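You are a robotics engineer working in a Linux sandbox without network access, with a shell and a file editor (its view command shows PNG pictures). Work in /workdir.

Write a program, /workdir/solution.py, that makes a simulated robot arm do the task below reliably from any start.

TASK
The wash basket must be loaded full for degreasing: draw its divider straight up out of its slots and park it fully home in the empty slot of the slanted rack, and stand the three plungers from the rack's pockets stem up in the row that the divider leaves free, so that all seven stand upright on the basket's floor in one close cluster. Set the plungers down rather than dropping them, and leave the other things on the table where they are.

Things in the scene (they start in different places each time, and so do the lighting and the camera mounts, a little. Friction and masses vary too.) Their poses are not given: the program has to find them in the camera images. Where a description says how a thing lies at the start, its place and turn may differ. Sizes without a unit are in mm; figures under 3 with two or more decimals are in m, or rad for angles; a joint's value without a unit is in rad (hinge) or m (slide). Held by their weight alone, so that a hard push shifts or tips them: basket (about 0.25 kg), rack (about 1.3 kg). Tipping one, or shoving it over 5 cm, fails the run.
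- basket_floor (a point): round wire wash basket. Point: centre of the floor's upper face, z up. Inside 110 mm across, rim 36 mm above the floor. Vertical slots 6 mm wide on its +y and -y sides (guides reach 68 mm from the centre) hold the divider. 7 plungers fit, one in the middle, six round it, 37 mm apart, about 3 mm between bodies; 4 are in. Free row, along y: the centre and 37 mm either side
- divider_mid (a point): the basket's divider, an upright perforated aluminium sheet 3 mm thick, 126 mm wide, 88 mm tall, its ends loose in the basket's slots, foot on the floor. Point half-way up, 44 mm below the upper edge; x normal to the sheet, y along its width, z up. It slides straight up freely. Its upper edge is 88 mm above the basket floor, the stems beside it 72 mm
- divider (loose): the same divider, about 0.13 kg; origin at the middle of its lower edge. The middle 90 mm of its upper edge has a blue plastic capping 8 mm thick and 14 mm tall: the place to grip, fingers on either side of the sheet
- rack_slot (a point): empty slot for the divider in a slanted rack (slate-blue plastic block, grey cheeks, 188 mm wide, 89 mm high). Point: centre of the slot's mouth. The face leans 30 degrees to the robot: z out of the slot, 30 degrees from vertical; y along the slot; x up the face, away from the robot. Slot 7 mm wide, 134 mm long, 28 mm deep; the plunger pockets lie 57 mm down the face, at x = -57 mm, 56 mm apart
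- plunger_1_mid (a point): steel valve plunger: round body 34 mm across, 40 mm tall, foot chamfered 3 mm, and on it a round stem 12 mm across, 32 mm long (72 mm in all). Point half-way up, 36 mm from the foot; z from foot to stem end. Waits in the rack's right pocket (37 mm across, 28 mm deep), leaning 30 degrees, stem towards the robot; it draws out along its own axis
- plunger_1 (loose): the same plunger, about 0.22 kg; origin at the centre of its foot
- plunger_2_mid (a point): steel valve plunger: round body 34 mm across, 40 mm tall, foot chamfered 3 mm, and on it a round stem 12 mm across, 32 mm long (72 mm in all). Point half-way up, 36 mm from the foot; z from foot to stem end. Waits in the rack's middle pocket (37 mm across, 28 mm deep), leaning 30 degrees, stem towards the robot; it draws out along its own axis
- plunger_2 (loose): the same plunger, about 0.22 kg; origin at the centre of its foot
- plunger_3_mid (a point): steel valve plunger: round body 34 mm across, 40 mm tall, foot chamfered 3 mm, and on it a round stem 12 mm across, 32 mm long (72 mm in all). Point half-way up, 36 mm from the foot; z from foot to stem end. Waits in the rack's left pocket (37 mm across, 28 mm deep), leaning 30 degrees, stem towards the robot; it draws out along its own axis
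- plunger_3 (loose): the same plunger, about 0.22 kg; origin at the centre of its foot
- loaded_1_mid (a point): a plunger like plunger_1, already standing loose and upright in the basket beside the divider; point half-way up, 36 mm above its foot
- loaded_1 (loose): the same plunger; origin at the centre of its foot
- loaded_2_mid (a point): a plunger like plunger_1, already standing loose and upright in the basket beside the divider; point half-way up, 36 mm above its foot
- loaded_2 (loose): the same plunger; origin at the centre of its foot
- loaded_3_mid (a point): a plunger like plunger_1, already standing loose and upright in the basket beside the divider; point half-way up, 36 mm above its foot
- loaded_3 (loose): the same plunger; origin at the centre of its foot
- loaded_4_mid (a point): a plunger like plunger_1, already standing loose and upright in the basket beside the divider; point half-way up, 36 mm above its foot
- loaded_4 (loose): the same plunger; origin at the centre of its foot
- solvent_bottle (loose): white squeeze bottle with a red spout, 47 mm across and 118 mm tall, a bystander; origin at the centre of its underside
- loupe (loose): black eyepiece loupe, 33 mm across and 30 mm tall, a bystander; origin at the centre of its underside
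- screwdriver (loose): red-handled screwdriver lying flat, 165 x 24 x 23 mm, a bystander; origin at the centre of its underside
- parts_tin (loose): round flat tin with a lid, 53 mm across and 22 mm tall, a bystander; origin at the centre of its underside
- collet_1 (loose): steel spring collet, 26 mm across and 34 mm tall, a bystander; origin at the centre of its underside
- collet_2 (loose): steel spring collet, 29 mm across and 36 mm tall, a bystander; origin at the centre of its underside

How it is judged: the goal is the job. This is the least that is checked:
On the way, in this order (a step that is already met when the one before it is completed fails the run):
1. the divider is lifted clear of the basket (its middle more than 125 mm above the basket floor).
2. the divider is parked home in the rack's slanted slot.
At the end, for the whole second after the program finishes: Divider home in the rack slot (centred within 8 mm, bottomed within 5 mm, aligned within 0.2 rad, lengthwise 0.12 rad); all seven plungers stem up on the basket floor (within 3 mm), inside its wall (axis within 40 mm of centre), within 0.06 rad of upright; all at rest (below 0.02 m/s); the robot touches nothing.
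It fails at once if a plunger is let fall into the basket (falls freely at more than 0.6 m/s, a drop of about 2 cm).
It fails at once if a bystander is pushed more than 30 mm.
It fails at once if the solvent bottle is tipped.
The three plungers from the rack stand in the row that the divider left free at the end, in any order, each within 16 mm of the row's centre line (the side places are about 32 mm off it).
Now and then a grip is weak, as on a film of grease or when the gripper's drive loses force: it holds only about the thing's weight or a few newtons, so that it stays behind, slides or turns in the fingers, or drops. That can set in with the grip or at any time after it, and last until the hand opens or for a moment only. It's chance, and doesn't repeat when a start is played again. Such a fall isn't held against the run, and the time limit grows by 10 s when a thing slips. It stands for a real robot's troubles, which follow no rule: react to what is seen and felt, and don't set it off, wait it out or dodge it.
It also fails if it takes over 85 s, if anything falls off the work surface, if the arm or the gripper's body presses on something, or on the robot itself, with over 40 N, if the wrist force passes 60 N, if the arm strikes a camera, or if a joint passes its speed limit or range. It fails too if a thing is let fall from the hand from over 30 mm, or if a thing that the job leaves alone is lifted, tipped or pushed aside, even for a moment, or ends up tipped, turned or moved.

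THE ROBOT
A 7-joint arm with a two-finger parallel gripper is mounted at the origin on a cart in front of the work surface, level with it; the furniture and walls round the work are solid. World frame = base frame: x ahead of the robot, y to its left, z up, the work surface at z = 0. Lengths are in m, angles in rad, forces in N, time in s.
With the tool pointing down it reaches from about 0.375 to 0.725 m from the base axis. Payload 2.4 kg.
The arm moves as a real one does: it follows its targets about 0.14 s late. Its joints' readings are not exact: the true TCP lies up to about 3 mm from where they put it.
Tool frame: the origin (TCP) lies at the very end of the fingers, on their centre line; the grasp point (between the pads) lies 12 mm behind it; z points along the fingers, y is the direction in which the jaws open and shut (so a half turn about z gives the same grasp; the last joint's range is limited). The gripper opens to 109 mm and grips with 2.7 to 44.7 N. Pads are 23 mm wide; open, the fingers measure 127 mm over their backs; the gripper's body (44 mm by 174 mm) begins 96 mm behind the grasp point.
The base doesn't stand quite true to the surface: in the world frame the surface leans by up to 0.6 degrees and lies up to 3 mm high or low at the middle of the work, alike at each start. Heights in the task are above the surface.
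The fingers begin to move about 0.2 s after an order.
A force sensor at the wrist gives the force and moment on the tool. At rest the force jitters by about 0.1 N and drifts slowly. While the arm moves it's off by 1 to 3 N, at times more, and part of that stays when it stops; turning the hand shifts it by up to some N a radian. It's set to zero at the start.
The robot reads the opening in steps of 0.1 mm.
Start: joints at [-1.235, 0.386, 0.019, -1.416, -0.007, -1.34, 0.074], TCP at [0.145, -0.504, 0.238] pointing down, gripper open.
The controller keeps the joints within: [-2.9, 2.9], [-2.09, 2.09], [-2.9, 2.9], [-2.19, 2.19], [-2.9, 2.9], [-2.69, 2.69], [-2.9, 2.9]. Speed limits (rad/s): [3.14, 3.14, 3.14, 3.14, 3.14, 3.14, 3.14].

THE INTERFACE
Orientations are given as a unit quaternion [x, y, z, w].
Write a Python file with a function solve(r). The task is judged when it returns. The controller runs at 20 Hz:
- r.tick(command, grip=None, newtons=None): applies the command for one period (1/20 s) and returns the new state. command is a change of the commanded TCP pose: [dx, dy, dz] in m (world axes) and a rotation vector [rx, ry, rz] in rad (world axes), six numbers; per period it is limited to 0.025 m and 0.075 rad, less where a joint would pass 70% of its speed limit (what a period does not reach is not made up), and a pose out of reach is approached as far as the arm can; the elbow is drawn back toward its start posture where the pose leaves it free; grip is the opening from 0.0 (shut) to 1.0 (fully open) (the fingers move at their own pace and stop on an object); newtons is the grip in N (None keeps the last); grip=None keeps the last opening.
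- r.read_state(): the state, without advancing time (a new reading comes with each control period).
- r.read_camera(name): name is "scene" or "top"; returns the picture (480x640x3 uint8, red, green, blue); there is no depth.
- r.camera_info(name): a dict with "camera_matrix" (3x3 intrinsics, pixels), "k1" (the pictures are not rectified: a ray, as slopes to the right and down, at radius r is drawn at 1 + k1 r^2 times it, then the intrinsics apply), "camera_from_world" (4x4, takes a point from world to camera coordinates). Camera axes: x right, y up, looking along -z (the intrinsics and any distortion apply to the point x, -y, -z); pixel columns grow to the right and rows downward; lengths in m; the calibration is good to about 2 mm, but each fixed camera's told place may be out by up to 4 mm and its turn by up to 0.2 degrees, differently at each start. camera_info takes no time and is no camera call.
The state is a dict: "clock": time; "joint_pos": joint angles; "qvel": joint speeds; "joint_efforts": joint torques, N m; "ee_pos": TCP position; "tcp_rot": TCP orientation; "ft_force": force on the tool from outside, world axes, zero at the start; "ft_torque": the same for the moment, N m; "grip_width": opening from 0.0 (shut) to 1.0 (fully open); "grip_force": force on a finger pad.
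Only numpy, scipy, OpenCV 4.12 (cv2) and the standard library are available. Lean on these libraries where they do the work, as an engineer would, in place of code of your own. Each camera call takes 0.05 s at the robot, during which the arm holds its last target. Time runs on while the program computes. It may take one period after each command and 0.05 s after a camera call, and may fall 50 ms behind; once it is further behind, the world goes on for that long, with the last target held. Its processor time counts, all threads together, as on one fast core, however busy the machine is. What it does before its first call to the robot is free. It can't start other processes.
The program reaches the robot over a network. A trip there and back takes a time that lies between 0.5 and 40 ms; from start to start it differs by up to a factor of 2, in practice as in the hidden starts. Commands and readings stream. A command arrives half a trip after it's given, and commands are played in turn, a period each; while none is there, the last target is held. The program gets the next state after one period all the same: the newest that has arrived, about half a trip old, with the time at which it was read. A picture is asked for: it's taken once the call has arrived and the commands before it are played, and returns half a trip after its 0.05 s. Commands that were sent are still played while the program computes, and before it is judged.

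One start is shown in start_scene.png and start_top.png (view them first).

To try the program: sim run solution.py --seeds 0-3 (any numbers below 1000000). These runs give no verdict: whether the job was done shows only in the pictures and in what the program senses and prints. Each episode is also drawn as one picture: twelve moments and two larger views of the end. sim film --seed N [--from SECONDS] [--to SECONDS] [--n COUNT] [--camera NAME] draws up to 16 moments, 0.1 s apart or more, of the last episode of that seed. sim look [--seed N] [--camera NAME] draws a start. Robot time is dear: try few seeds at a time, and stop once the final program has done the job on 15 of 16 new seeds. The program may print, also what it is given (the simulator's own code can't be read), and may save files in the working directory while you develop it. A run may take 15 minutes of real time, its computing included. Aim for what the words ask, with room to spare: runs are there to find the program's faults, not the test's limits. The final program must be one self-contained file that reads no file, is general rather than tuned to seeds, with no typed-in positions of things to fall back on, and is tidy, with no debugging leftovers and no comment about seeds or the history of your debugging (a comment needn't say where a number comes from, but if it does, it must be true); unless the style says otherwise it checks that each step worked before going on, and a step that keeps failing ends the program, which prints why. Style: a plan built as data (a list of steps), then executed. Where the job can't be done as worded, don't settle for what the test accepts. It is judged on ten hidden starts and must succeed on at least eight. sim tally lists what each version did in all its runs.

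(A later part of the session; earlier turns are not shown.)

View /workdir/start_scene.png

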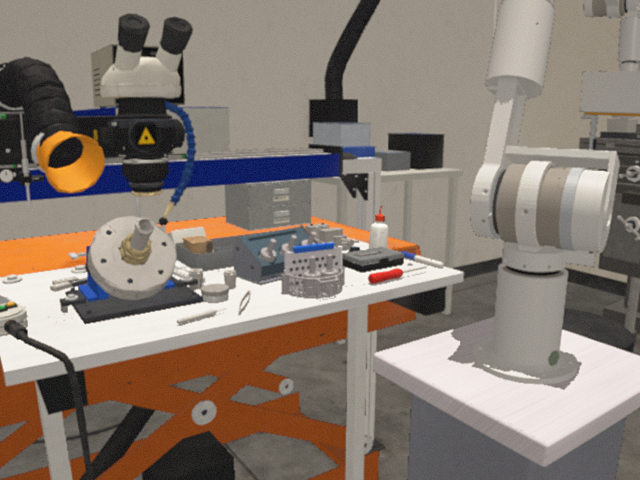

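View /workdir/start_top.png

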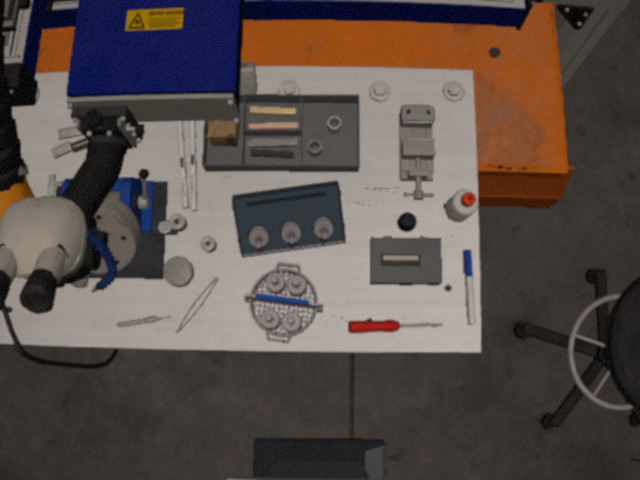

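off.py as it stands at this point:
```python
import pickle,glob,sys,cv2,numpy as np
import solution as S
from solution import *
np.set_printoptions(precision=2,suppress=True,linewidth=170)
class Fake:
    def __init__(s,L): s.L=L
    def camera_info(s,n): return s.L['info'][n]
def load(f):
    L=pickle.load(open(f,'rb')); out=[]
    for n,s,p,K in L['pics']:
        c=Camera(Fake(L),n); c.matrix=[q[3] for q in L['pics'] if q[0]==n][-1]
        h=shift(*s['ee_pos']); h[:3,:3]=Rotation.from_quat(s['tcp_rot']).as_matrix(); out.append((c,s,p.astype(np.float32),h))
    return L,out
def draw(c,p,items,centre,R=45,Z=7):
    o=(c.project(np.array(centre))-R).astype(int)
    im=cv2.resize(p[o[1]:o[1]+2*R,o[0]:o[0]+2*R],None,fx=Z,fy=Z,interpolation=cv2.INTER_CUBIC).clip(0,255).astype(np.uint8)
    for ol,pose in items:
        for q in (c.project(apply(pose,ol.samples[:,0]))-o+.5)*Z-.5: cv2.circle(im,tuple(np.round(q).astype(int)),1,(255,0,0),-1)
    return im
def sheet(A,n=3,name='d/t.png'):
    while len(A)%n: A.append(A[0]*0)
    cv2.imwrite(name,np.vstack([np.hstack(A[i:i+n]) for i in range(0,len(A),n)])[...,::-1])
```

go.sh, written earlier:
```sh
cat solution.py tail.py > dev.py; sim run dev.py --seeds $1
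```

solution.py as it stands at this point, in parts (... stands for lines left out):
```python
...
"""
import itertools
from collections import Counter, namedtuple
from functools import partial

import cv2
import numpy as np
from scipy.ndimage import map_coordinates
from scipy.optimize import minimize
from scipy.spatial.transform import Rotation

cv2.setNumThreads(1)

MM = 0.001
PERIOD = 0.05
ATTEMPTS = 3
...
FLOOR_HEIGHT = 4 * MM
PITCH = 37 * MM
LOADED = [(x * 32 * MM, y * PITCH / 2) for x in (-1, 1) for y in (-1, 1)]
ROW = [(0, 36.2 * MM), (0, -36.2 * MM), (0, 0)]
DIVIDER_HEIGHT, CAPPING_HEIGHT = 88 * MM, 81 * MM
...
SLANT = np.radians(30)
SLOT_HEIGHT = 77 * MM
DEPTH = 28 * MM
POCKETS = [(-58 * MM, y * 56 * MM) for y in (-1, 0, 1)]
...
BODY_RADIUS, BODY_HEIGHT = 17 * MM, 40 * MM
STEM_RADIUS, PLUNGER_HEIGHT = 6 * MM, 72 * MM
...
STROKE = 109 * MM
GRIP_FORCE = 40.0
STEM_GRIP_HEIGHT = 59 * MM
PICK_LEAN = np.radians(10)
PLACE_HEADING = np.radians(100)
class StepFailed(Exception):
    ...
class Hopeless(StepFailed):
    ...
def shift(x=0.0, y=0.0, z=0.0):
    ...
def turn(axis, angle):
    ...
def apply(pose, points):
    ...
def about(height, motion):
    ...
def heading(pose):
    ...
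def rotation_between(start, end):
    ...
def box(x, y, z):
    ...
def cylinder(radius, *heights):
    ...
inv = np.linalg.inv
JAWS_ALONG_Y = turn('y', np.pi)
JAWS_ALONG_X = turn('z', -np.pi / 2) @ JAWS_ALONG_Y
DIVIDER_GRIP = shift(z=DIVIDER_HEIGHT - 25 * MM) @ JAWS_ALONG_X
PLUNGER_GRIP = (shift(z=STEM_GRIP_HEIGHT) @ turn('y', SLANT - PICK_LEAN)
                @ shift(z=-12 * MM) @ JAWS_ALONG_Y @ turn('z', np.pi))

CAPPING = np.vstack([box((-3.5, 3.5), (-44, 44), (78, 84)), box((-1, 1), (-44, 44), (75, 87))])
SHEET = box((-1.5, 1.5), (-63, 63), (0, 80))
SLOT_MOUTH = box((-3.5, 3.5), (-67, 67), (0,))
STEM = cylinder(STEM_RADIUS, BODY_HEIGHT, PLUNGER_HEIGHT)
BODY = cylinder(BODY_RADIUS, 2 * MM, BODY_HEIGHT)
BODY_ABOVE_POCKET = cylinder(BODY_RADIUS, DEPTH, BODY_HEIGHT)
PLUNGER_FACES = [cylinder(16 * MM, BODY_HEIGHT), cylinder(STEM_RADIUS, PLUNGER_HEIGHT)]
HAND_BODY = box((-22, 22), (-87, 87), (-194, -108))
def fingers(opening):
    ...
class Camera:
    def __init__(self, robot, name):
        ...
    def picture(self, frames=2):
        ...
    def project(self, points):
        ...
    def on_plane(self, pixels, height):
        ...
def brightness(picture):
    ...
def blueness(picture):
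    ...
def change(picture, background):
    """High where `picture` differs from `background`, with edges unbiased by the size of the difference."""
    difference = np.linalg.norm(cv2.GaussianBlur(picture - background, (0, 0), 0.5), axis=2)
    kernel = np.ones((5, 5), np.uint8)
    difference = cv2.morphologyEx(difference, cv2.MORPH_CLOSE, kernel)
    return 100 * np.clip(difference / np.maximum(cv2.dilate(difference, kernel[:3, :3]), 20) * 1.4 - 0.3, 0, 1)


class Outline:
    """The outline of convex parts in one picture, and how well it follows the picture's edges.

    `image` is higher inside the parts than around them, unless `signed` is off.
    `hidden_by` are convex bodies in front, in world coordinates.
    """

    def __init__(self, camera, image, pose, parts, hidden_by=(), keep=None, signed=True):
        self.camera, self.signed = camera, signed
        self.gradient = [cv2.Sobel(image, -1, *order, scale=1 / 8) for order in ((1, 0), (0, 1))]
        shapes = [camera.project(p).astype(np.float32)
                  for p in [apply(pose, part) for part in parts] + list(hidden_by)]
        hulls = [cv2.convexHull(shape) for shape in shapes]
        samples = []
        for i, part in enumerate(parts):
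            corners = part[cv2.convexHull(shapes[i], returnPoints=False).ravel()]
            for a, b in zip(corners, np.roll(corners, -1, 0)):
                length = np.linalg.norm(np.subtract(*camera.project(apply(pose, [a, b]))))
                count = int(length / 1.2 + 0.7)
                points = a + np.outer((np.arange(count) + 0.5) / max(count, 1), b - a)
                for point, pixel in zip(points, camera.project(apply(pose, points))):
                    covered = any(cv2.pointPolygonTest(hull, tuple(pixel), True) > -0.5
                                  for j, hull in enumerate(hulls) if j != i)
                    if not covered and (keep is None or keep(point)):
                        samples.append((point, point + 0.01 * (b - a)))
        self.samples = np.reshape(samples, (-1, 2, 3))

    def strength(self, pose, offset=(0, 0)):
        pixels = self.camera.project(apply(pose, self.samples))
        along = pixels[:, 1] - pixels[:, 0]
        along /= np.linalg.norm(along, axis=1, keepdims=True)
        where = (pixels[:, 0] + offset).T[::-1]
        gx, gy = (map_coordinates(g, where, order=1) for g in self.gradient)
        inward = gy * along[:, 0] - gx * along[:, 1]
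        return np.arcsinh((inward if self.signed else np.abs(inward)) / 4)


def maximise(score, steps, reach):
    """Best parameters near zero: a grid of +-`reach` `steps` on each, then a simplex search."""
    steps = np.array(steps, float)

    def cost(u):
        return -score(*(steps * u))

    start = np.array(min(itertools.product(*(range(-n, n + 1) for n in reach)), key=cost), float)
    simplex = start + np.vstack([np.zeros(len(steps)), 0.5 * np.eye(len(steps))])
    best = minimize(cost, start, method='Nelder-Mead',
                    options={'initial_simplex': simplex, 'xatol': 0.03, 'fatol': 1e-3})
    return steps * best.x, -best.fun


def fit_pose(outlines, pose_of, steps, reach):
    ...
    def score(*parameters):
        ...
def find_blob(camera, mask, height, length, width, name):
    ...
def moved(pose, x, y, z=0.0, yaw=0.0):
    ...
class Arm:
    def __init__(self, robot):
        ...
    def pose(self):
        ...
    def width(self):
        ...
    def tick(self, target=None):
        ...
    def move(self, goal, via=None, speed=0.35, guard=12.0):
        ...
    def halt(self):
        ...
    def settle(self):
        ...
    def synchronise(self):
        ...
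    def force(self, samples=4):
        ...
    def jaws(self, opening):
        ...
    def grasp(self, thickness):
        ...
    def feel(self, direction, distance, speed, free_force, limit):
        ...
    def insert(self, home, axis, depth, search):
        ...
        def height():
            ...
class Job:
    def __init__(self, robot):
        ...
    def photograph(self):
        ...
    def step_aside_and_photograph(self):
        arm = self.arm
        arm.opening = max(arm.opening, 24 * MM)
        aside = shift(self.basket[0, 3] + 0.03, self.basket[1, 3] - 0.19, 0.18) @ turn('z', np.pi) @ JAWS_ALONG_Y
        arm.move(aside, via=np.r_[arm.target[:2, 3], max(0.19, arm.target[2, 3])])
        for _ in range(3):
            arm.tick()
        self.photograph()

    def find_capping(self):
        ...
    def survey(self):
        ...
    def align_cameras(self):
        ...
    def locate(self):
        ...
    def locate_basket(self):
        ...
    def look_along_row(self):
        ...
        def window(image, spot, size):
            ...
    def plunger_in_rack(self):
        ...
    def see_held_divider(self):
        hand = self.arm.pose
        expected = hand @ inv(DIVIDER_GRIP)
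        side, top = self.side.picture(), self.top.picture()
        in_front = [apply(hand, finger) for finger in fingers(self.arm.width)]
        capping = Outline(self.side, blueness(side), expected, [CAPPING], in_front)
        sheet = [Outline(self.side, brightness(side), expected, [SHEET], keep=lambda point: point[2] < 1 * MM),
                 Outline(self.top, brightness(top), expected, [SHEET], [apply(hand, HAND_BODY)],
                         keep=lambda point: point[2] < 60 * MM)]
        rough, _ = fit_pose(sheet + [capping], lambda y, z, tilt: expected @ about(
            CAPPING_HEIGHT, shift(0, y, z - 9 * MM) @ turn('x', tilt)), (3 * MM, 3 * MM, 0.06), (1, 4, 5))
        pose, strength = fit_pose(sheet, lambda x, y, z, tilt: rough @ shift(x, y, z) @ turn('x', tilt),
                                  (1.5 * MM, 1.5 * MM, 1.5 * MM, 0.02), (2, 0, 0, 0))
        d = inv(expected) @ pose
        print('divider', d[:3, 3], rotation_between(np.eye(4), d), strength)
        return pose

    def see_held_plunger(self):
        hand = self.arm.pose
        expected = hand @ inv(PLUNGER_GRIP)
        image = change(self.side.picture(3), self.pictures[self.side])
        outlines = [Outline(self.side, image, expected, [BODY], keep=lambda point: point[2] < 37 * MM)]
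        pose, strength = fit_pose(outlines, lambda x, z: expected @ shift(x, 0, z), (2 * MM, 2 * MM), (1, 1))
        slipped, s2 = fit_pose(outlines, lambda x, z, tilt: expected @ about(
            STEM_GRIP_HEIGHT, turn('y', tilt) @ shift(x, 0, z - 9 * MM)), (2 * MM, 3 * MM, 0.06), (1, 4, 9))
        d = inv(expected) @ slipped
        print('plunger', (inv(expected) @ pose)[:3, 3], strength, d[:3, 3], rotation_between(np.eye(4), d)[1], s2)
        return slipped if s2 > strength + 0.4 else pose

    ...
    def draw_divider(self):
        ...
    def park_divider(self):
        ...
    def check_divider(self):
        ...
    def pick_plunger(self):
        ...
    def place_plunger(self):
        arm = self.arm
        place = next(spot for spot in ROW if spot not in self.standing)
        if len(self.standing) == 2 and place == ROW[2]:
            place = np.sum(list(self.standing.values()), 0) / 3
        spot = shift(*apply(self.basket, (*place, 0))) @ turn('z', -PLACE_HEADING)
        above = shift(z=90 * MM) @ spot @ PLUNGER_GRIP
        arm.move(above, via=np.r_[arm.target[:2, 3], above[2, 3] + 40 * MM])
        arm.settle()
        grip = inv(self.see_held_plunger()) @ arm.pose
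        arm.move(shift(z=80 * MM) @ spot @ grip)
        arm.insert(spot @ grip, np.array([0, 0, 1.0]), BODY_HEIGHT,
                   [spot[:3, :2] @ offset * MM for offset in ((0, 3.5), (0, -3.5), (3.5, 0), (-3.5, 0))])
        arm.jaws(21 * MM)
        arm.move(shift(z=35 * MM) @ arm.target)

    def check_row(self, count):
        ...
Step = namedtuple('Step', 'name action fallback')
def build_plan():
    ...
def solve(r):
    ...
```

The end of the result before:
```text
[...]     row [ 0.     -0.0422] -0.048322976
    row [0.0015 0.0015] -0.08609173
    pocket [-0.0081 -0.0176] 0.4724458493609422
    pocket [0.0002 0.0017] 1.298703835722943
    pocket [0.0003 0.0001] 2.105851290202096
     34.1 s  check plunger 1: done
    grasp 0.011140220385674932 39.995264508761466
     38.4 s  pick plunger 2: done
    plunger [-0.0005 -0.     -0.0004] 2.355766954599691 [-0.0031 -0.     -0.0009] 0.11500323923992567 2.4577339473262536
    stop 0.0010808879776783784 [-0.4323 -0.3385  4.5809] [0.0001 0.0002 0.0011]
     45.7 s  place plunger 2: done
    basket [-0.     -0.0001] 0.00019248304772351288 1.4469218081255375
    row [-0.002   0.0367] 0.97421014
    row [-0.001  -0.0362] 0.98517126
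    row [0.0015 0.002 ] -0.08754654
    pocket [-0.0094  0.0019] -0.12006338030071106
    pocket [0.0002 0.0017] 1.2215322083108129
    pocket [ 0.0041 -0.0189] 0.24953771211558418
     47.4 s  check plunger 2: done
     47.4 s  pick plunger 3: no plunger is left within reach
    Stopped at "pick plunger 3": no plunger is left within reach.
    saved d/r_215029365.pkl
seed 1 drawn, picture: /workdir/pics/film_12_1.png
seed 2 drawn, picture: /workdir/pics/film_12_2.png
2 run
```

```bash
cd /workdir; cat > t4.py <<'E'
from off import *
A=[]
for f in('d/r_215008365.pkl','d/r_215029365.pkl'):
  L,P=load(f)
  for k in(4,5):
    c,s,p,h=P[k]; e=h@inv(DIVIDER_GRIP)
    A.append(draw(c,p,[(Outline(c,brightness(p),e,[SHEET]),e)],apply(e,(0,0,.04))))
  c,s,p,h=P[-2]; A.append(draw(c,p,[],(.53,.06,.05),R=90,Z=3.5))
  for i,(c,s,p,h) in enumerate(P):
    if c.name=='scene' and .009<s['grip_width']*.109<.013 and len(A)<9:
      bg=[q[2] for q in P[:i] if q[0].name=='scene'][-1]; e=h@inv(PLUNGER_GRIP)
      A.append(draw(c,np.dstack([change(p,bg)*2.5]*3)*.5+p*.5,[(Outline(c,brightness(p),e,[BODY]),e)],apply(e,(0,0,.04))))
sheet(A)
E
python3 t4.py
```

View /workdir/d/t.png

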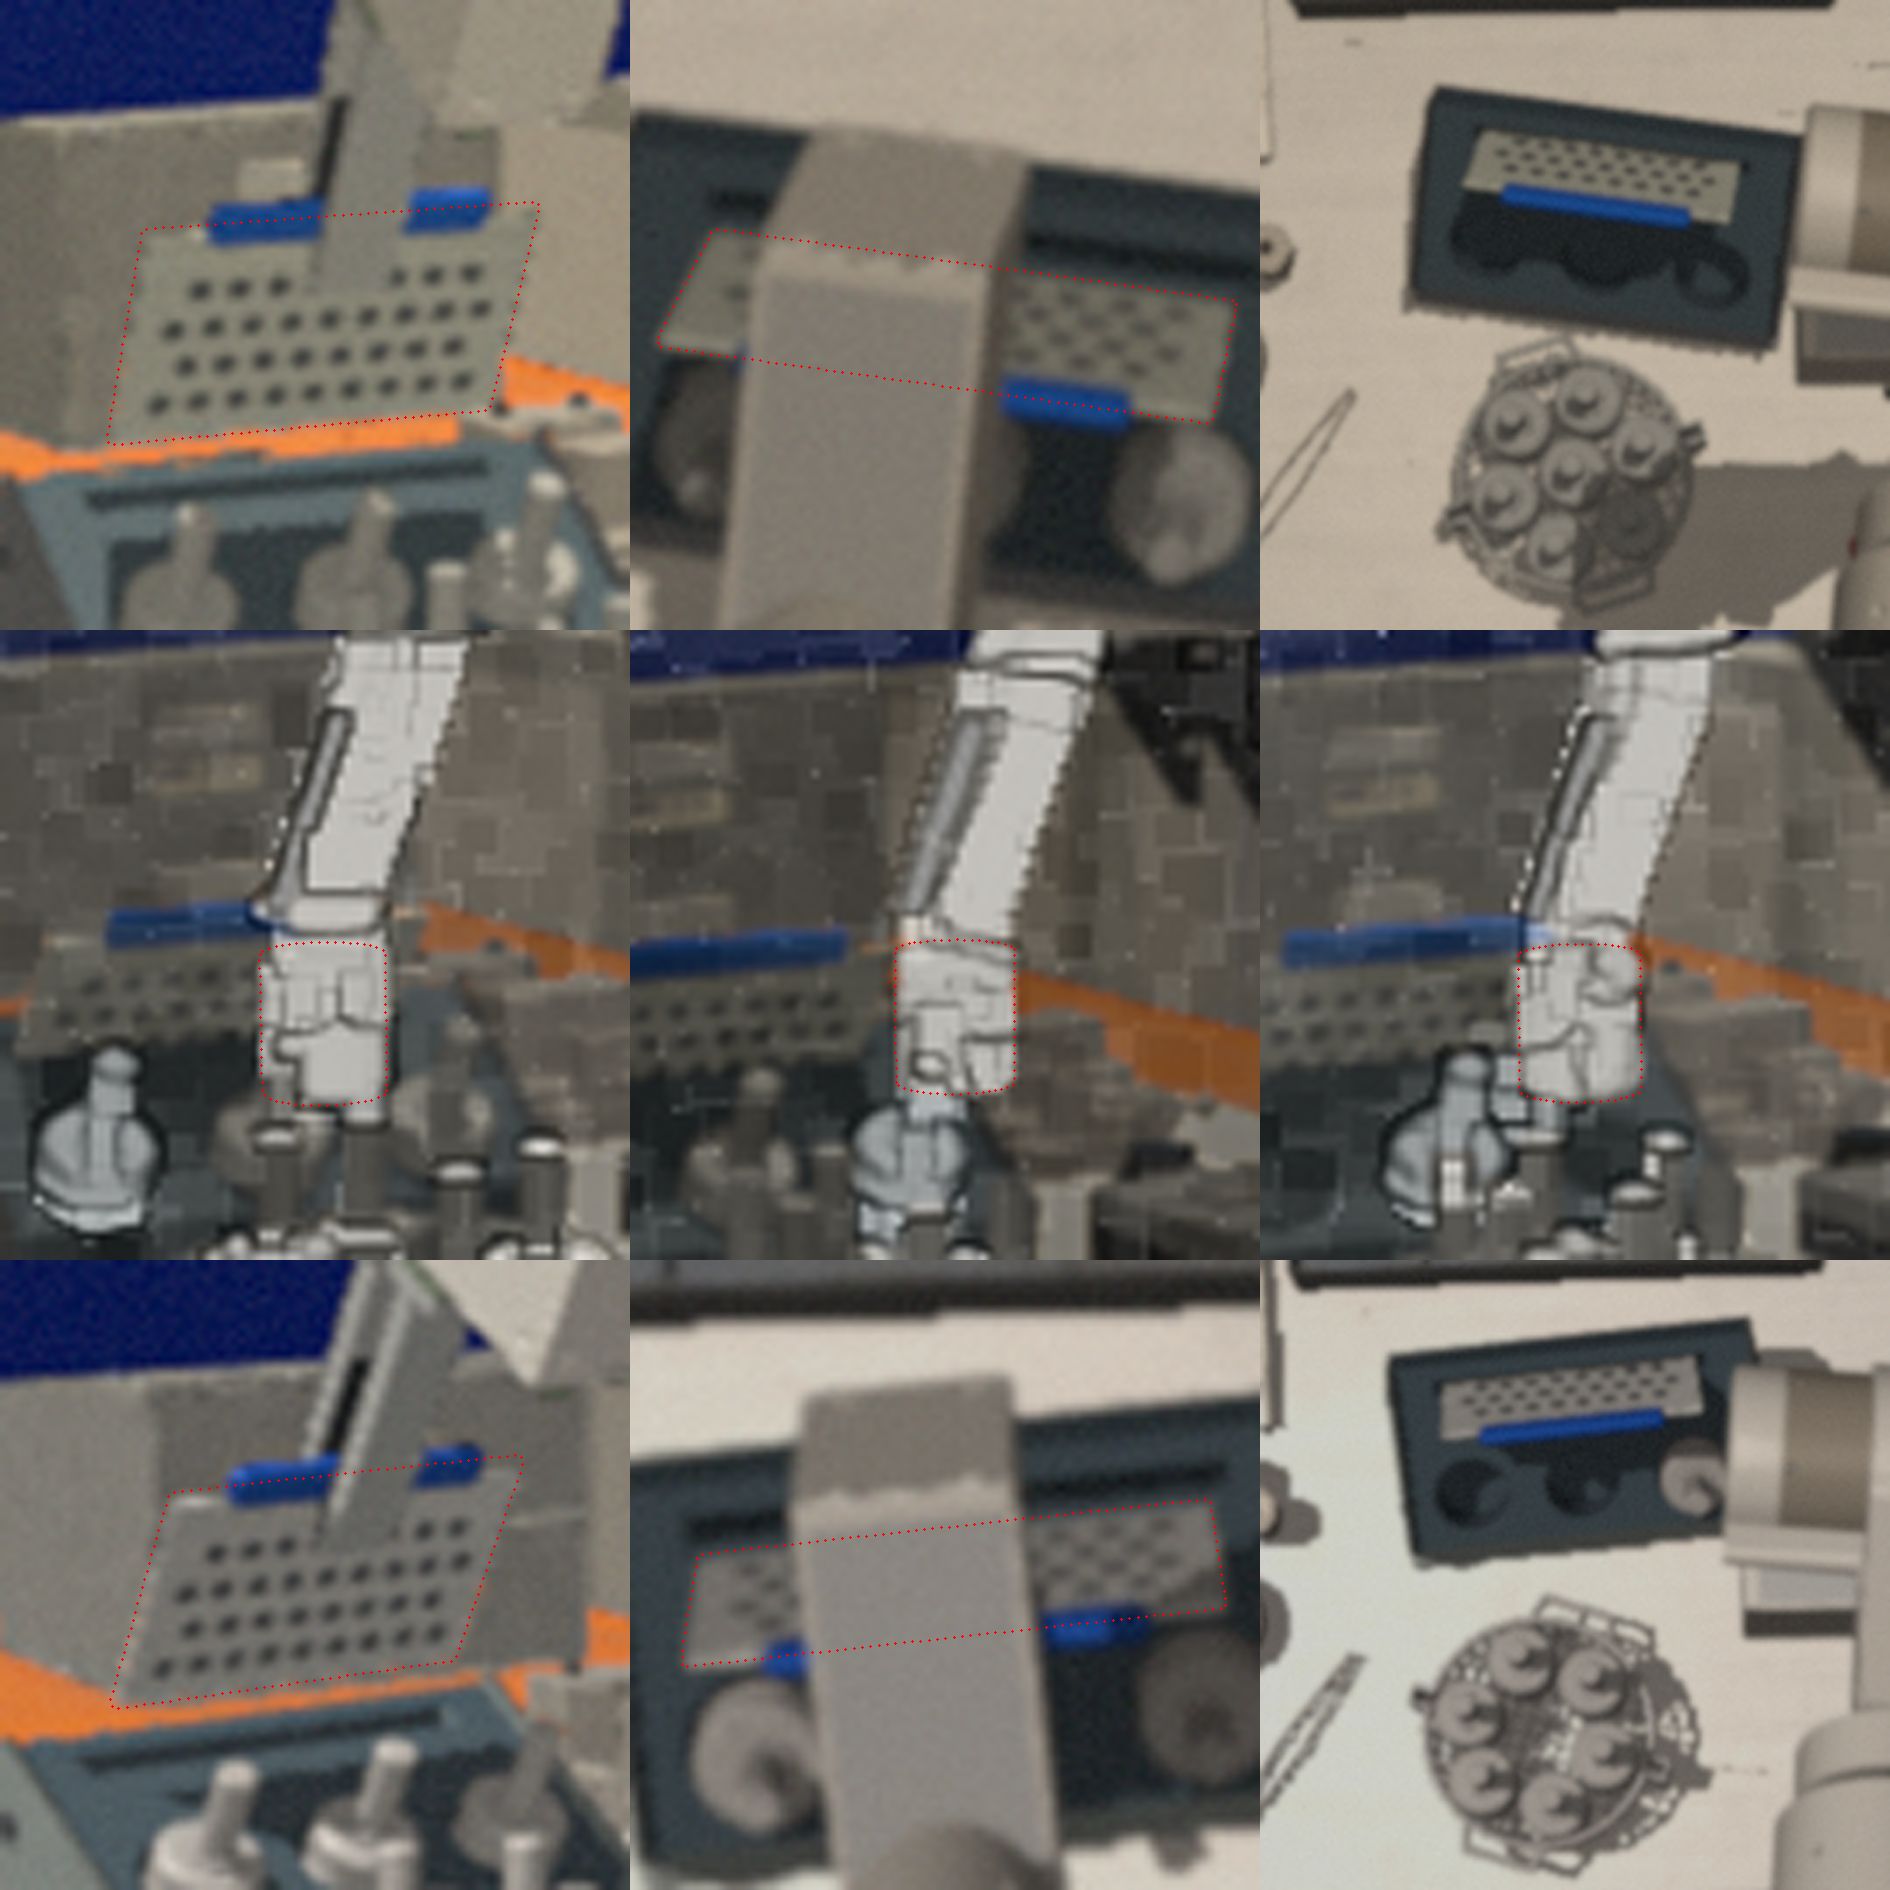

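```bash
cd /workdir; python3 - <<'E'
s=open('solution.py').read()
def rep(a,b):
    global s
    assert s.count(a)==1,a; s=s.replace(a,b)
def between(a,b,new):
    global s
    i=s.index(a); j=s.index(b,i); s=s[:i]+new+s[j:]
rep("(78, 84)), box((-1, 1), (-44, 44), (75, 87))","(79, 85)), box((-1, 1), (-44, 44), (76, 88))")
rep('''    `image` is higher inside the parts than around them, unless `signed` is off.
''','''    A one-channel `image` must be higher inside the parts than around them; in a colour one any edge counts.
''')
rep("keep=None, signed=True):\n        self.camera, self.signed = camera, signed\n        self.gradient = [cv2.Sobel(image, -1, *order, scale=1 / 8) for order in ((1, 0), (0, 1))]",
    "keep=None):\n        self.camera = camera\n        self.gradient = np.dstack([cv2.Sobel(image, -1, *order, scale=1 / 8) for order in ((1, 0), (0, 1))])")
between("        where = (pixels","\n\n\ndef maximise",'''        where = (pixels[:, 0] + offset).astype(np.float32)[:, None]
        gx, gy = np.split(cv2.remap(self.gradient, where, None, cv2.INTER_LINEAR)[:, 0], 2, axis=1)
        inward = gy * along[:, :1] - gx * along[:, 1:]
        return np.arcsinh((inward[:, 0] if inward.shape[1] == 1 else np.sqrt((inward ** 2).mean(1))) / 4)''')
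rep("from scipy.ndimage import map_coordinates\n","")
rep("self.basket[0, 3] + 0.03, self.basket[1, 3] - 0.19, 0.18)","self.basket[0, 3] - 0.03, self.basket[1, 3] - 0.31, 0.19)")
rep("max(0.19, arm.target[2, 3])])","max(0.2, arm.target[2, 3])], speed=0.45)")
between("        capping = Outline(self.side, blueness(side)","    def see_held_plunger",'''        outlines = [Outline(self.side, blueness(side), expected, [CAPPING], in_front),
                    Outline(self.side, side, expected, [SHEET], keep=lambda point: point[2] < 70 * MM),
                    Outline(self.top, brightness(top), expected, [SHEET], [apply(hand, HAND_BODY)],
                            keep=lambda point: point[2] < 60 * MM)]
        rough, _ = fit_pose(outlines, lambda y, z, tilt: expected @ about(
            CAPPING_HEIGHT, shift(0, y, z - 9 * MM) @ turn('x', tilt)), (3 * MM, 3 * MM, 0.06), (1, 4, 5))
        pose, strength = fit_pose(outlines, lambda x, y, z, tilt: rough @ shift(x, y, z) @ turn('x', tilt),
                                  (1.5 * MM, 1.5 * MM, 1.5 * MM, 0.02), (2, 0, 0, 0))
        d = inv(expected) @ pose
        print('divider', d[:3, 3], rotation_between(np.eye(4), d), strength)
        return pose

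''')
rep("pose, strength = fit_pose(outlines, lambda x, z: expected @ shift(x, 0, z), (2 * MM, 2 * MM), (1, 1))","pose, strength = fit_pose(outlines, lambda x: expected @ shift(x), (1 * MM,), (2,))")
rep("s2 > strength + 0.4","s2 > strength + 0.7")
rep("above = shift(z=90 * MM)","above = shift(z=108 * MM)")
rep("above[2, 3] + 40 * MM","above[2, 3] + 15 * MM")
rep("        arm.move(shift(z=80 * MM) @ spot @ grip)\n","        arm.move(shift(z=85 * MM) @ spot @ grip)\n")
open('solution.py','w').write(s)
E
cat > t5.py <<'E'
from off import *
np.set_printoptions(precision=4)
class J(Job):
    def __init__(s): pass
class A_: pass
for f in sorted(glob.glob('d/r_*')):
    L,P=load(f); j=J(); j.arm=A_(); j.side,j.top=P[4][0],P[5][0]; j.arm.pose=P[4][3]; j.arm.width=.0076
    j.side.picture=lambda:P[4][2]; j.top.picture=lambda:P[5][2]; j.see_held_divider()
E
python3 t5.py
```

```text
divider [-0.0013  0.0006 -0.0007] [ 0.0231  0.     -0.    ] 2.343862880856702
divider [-0.0007 -0.0003 -0.0005] [0.0127 0.     0.    ] 2.2055900908885584
divider [-0.0005  0.0011 -0.0022] [0.0332 0.     0.    ] 2.0125628215382165
```

```bash
cd /workdir; cat > ed.py <<'E'
s=open('solution.py').read()
def rep(a,b):
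    global s
    assert s.count(a)==1,a; s=s.replace(a,b)
def between(a,b,new):
    global s
    i=s.index(a); j=s.index(b,i); s=s[:i]+new+s[j:]
def save(): open('solution.py','w').write(s)
E
python3 - <<'E'
from ed import *
between("        rough, _ = fit_pose(outlines, lambda y, z, tilt: expected","    def see_held_plunger",'''        pose, strength = fit_pose(outlines[1:], lambda x, y, z: expected @ shift(x, y, z), [1.5 * MM] * 3, (1, 1, 0))
        slipped, s2 = fit_pose(outlines, lambda x, y, z, tilt: expected @ about(
            CAPPING_HEIGHT, shift(x - 1 * MM, y, z - 9 * MM) @ turn('x', tilt)),
            (1.5 * MM, 3 * MM, 3 * MM, 0.06), (0, 1, 4, 5))
        d = inv(expected) @ slipped
        s1 = np.concatenate([outline.strength(pose) for outline in outlines]).mean()
        print('divider', (inv(expected) @ pose)[:3, 3], s1, d[:3, 3], rotation_between(np.eye(4), d)[0], s2)
        return slipped if s2 > s1 + 0.3 else pose

''')
save()
E
python3 t5.py; rm d/r_*; sh go.sh 3-8 > o1.txt; grep -vE "pocket|^ +row|: done|align" o1.txt
```

```text
divider [-0.0013 -0.0001 -0.0007] 2.31265468083468 [-0.0013  0.0006 -0.0008] 0.022862453379850718 2.3434483836325
divider [-0.0004 -0.0007  0.0001] 2.1759780369510393 [-0.0007 -0.0003 -0.0005] 0.011544605016084038 2.20578338108254
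divider [-0.0003 -0.0001 -0.0028] 1.9217899049337834 [-0.0005  0.001  -0.0021] 0.032211197053875006 2.0117406057017315
seed 3: ran (29.59 s, 0.47 s of it while the program computed)
  peaks (forces smoothed over 0.04 s; joint_speed as a share of its limit): {'wrist_N': 10.46, 'joint_speed': 0.41}
  printed:
    basket [0.0013 0.001 ] -0.023790009117288104 0.9596140971796859
    locate [0.4515 0.0504 0.0015] 0.0712508112565879 2.75034239104727 [0.6375 0.0544 0.0762] 0.11030501788895834 1.9636121267086444
    grasp 0.007639008264462809 39.95259761810303
    divider [-0.0006 -0.0004 -0.0026] 1.84124343033059 [-0.0005  0.0001 -0.0016] 0.026963069335973963 1.9819083538920013
    stop -0.0022665296572164915 [-2.1253  0.1037  2.6506] [ 0.0012  0.0002 -0.0019]
    basket [0. 0.] 0.0 0.9464081680937357
    parked [0.     0.0011 0.0019] [ 0.016  -0.0039  0.    ] 2.704581191333078
    grasp 0.011140220385674932 39.99986233189702
     20.2 s  pick plunger 1: it slipped out of the fingers
    basket [0. 0.] 0.0 0.9427505869305496
     21.8 s  check plunger 1: 0 plungers stand in the row instead of 1
    grasp 0.011140220385674932 43.887164067296
     25.6 s  pick plunger 1: the hand met an obstacle
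    grasp 0.011140220385674932 43.72143323646469
     28.3 s  pick plunger 1: the hand met an obstacle
    Stopped at "pick plunger 1": the hand met an obstacle.
    saved d/r_215180008.pkl
seed 4: ran (60.55 s, 0.7 s of it while the program computed)
  peaks (forces smoothed over 0.04 s; joint_speed as a share of its limit): {'wrist_N': 9.25, 'joint_speed': 0.61}
  printed:
    basket [-0.0001  0.0011] -0.004173413368323997 1.5593787852222631
    locate [0.4832 0.033  0.0012] -0.34109698516085313 2.8763141880811913 [0.6394 0.0845 0.0757] 0.1774623679607531 2.116200827937731
    grasp 0.007639008264462809 39.99281466007233
    divider [ 0.0001 -0.0004 -0.0008] 2.0315516941528977 [ 0.0001  0.0003 -0.0008] 0.03252790841706218 2.1011492903552895
    stop 0.000497803002019976 [-1.8986 -0.009   2.7568] [-0.0001 -0.0001  0.0005]
    basket [ 0.     -0.0001] 0.0026118603736278723 1.5279898283285462
    parked [0.     0.0008 0.0023] [ 0.013  -0.0028  0.    ] 2.755644719825259
    grasp 0.011140220385674932 41.83797041892376
    plunger [0.0025 0.     0.    ] 2.065827666641269 [0.0003 0.     0.0026] 0.08369966759005092 2.5190740743148523
    stop -0.0018404403623674195 [-1.3515 -3.4942  7.0238] [-0.0001 -0.0005 -0.0018]
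    basket [0.0001 0.    ] -0.0025836436569650623 1.5826817696493656
    grasp 0.011140220385674932 39.99935887288302
    plunger [0.0022 0.     0.    ] 2.807953996213187 [0.0023 0.     0.0011] -0.005081474723984531 2.8817584245232823
    stop -0.001755532975030956 [ 0.0106 -0.459   5.4938] [ 0.0004  0.0008 -0.0018]
    basket [-0. -0.] 0.0010236603187871451 1.6052234116523725
    grasp 0.011140220385674932 40.05803670970181
    plunger [ 0.0008 -0.      0.    ] 2.5927185483413635 [ 0.001  -0.      0.0008] -0.014326854984181568 2.6119791311544063
    stop -0.001834637306981933 [-0.3429 -0.3184  5.0265] [ 0.0004  0.0008 -0.0018]
    basket [0.0001 0.0001] -0.001807420193067899 1.6642236383947748
    The divider is parked and the basket is full.
    saved d/r_215240239.pkl
seed 5: ran (58.68 s, 0.63 s of it while the program computed)
  peaks (forces smoothed over 0.04 s; joint_speed as a share of its limit): {'wrist_N': 7.39, 'joint_speed': 0.63}
  printed:
    basket [-0.0005  0.0006] -0.006609992998399622 1.6963014164763948
    locate [0.45   0.0684 0.0022] 0.15285922841335672 2.83836950154318 [0.6367 0.0404 0.0766] 0.005057625928837993 2.207601533126925
    grasp 0.007639008264462809 39.986804723739624
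    divider [-0.0004  0.0002 -0.007 ] 1.6368097776717847 [-0.0007  0.0013 -0.0082] 0.02821381231624333 1.708642843110057
    stop 0.0025924374964204633 [-3.4762  0.4673  4.6643] [-0.0011  0.0002  0.0023]
    basket [-0.     -0.0001] 0.001285337021863786 1.6859361082422946
    parked [0.     0.0006 0.0021] [ 0.0105 -0.0018  0.    ] 2.789700890859794
    grasp 0.011140220385674932 39.9974056519568
    plunger [0.002 0.    0.   ] 2.601563258758371 [0.0016 0.     0.0018] 0.014072871211501779 2.7350167836608335
    stop -0.0013340511348242726 [-0.1896 -0.3052  5.3286] [ 0.0002 -0.0003 -0.0013]
    basket [0.0001 0.    ] -0.0005997082058123993 1.699958940247435
    grasp 0.011140220385674932 39.996555699035525
    plunger [0.0011 0.     0.    ] 2.7670834372397106 [0.001  0.     0.0009] 0.011296881506061614 2.789043760903703
    stop -0.0008283902812926194 [-0.7531 -0.6636  4.6378] [ 0.0001  0.     -0.0008]
    basket [-0. -0.] 0.0010664277206814121 1.7492627513984091
    grasp 0.011140220385674932 39.99636587686837
    plunger [0.0015 0.     0.    ] 2.7663819360154256 [0.003  0.     0.0001] -0.07100934119010209 2.8202561761517857
    stop -0.0009985318842486435 [-0.7489 -0.6718  4.153 ] [ 0.     0.    -0.001]
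    basket [ 0.0002 -0.    ] 0.0015379994221893512 1.787219675287053
    The divider is parked and the basket is full.
    saved d/r_215233892.pkl
seed 6: ran (59.25 s, 0.79 s of it while the program computed)
  peaks (forces smoothed over 0.04 s; joint_speed as a share of its limit): {'wrist_N': 6.26, 'joint_speed': 0.63}
  printed:
    basket [-0.0002  0.0009] -0.002324110806272206 1.5161002054702577
    locate [0.4568 0.0733 0.0019] 0.3004545647474262 2.636235750446866 [0.6309 0.0259 0.076 ] -0.1658331606151295 1.9691649023782856
    grasp 0.007639008264462809 39.99102294445038
    divider [-0.0007 -0.0008  0.0007] 2.168178800324634 [-0.0008 -0.0003  0.0002] 0.013429867326507538 2.185814759561617
    stop 0.0013975835850555602 [-3.2729  1.2199  4.678 ] [-0.0006  0.0006  0.0012]
    basket [-0.0003  0.0001] 0.0007685425340110963 1.3836996080356252
    parked [0.     0.0006 0.0017] [ 0.0059 -0.0009  0.    ] 2.6386839879025525
    grasp 0.011140220385674932 40.0000037625432
    plunger [ 0.0009 -0.      0.    ] 2.147232383813088 [0.0021 0.     0.0035] -0.06413312272715908 2.5191536817392723
    stop -0.0014857717649954735 [-0.5445 -0.1322  4.0777] [ 0.0002  0.     -0.0015]
    basket [0.0002 0.    ] -0.004313987821472298 1.4393981609044657
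    grasp 0.011140220385674932 39.993936996906996
    plunger [0.0008 0.     0.    ] 2.0565576244521018 [-0.0002  0.      0.0034] 0.04790488948489429 2.7355240834279493
    stop -0.0013021671327479653 [-0.4543 -0.1761  4.5342] [ 0.0003  0.0001 -0.0013]
    basket [ 0. -0.] 0.0011352241030864185 1.4653177159176396
    grasp 0.011140220385674932 39.996520802378654
    plunger [0.0014 0.     0.    ] 2.534404498065324 [0.003  0.     0.0016] -0.08301950232822246 2.641014239507328
    stop -0.0013480615842172625 [-0.4292 -0.5523  4.284 ] [ 0.0002  0.     -0.0013]
    basket [ 0.0002 -0.0001] 0.0007214053164752987 1.5625056634943055
    The divider is parked and the basket is full.
    saved d/r_215233569.pkl
seed 7: ran (59.58 s, 0.82 s of it while the program computed)
  peaks (forces smoothed over 0.04 s; joint_speed as a share of its limit): {'wrist_N': 7.25, 'joint_speed': 0.63}
  printed:
    basket [ 0.0006 -0.0004] -0.002743498276669254 1.2987146616695875
    locate [0.458  0.1168 0.0023] -0.2208326386728288 2.7655936637399052 [0.6249 0.0403 0.0765] 0.16585251149286676 1.9926824404396457
    grasp 0.007639008264462809 39.97915863990784
    divider [-0.0008 -0.0008 -0.0052] 1.2461531238752621 [-0.     -0.0013 -0.0014] -0.003748069182606913 1.56547709781586
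    stop -0.0005423811556445668 [-0.8485 -0.0052  0.9831] [ 0.0006  0.0001 -0.0003]
    basket [-0.0001 -0.0001] 0.0006620592179920892 1.225497217156412
    parked [-0.      0.0008  0.0022] [ 0.0077 -0.0038  0.    ] 2.688053234772728
    grasp 0.011140220385674932 39.99106947798282
    plunger [-0.0008 -0.      0.    ] 2.2912752871146185 [0.0001 0.     0.0003] -0.03663132241532044 2.324940280876125
    stop -0.00156609153343433 [-0.1777 -0.3422  6.195 ] [ 0.0002  0.0001 -0.0016]
    basket [0.0002 0.0001] -0.004055967374032021 1.2770949518859007
    grasp 0.011140220385674932 39.99716205988079
    plunger [-0.0007 -0.      0.    ] 2.256677245597687 [-0.0023 -0.     -0.0007] 0.07887442953853611 2.3296408674430484
    stop -0.0013367124073257117 [-0.5023 -0.6038  3.948 ] [ 0.0002  0.     -0.0013]
    basket [ 0.0001 -0.0001] 0.004983578894584173 1.3123383588581787
    grasp 0.011140220385674932 39.990864442661405
    plunger [-0.0008  0.      0.    ] 2.3827044092143708 [-0.0014  0.      0.0008] 0.04087901793876837 2.467423893146837
    stop -0.0014103321723198461 [-0.2538 -0.0562  3.1283] [ 0.0001  0.     -0.0014]
    basket [0.0002 0.0001] -0.0014807971939551356 1.4299877224136606
    The divider is parked and the basket is full.
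    saved d/r_215311246.pkl
seed 8: ran (25.05 s, 0.38 s of it while the program computed)
  peaks (forces smoothed over 0.04 s; joint_speed as a share of its limit): {'wrist_N': 25.94, 'joint_speed': 0.36}
  printed:
    basket [-0.0011 -0.0002] 0.004653703583474167 1.7472821055662386
    locate [0.4578 0.0484 0.0014] -0.24924421970204041 2.713485200048751 [0.6342 0.0757 0.0763] -0.14482678796636445 2.197320647483397
    grasp 0.007639008264462809 39.97566282749176
    divider [ 0.0018 -0.0015 -0.0033] 2.1403171291306085 [ 0.002  -0.0011 -0.0032] 0.012785708967852931 2.158370428622349
    stop 0.02426869090332523 [-1.594  -0.0144  2.3426] [-0.0114  0.0019  0.0213]
    stop -0.003921078944247417 [-1.8889  0.6859  2.9027] [ 0.0041 -0.001  -0.0021]
    basket [0. 0.] 0.0 1.7139881290381793
    parked [0.     0.0007 0.0021] [ 0.0059 -0.0035  0.    ] 2.6622787870203766
     20.7 s  pick plunger 1: the hand met an obstacle
     20.9 s  check plunger 1: the hand met an obstacle
     22.2 s  pick plunger 1: the hand met an obstacle
     22.4 s  check plunger 1: the hand met an obstacle
     23.8 s  pick plunger 1: the hand met an obstacle
    Stopped at "pick plunger 1": the hand met an obstacle.
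    saved d/r_215302846.pkl
seed 3 drawn, picture: /workdir/pics/film_18_3.png
seed 4 drawn, picture: /workdir/pics/film_18_4.png
seed 5 drawn, picture: /workdir/pics/film_18_5.png
seed 6 drawn, picture: /workdir/pics/film_18_6.png
seed 7 drawn, picture: /workdir/pics/film_18_7.png
seed 8 drawn, picture: /workdir/pics/film_18_8.png
6 run
```

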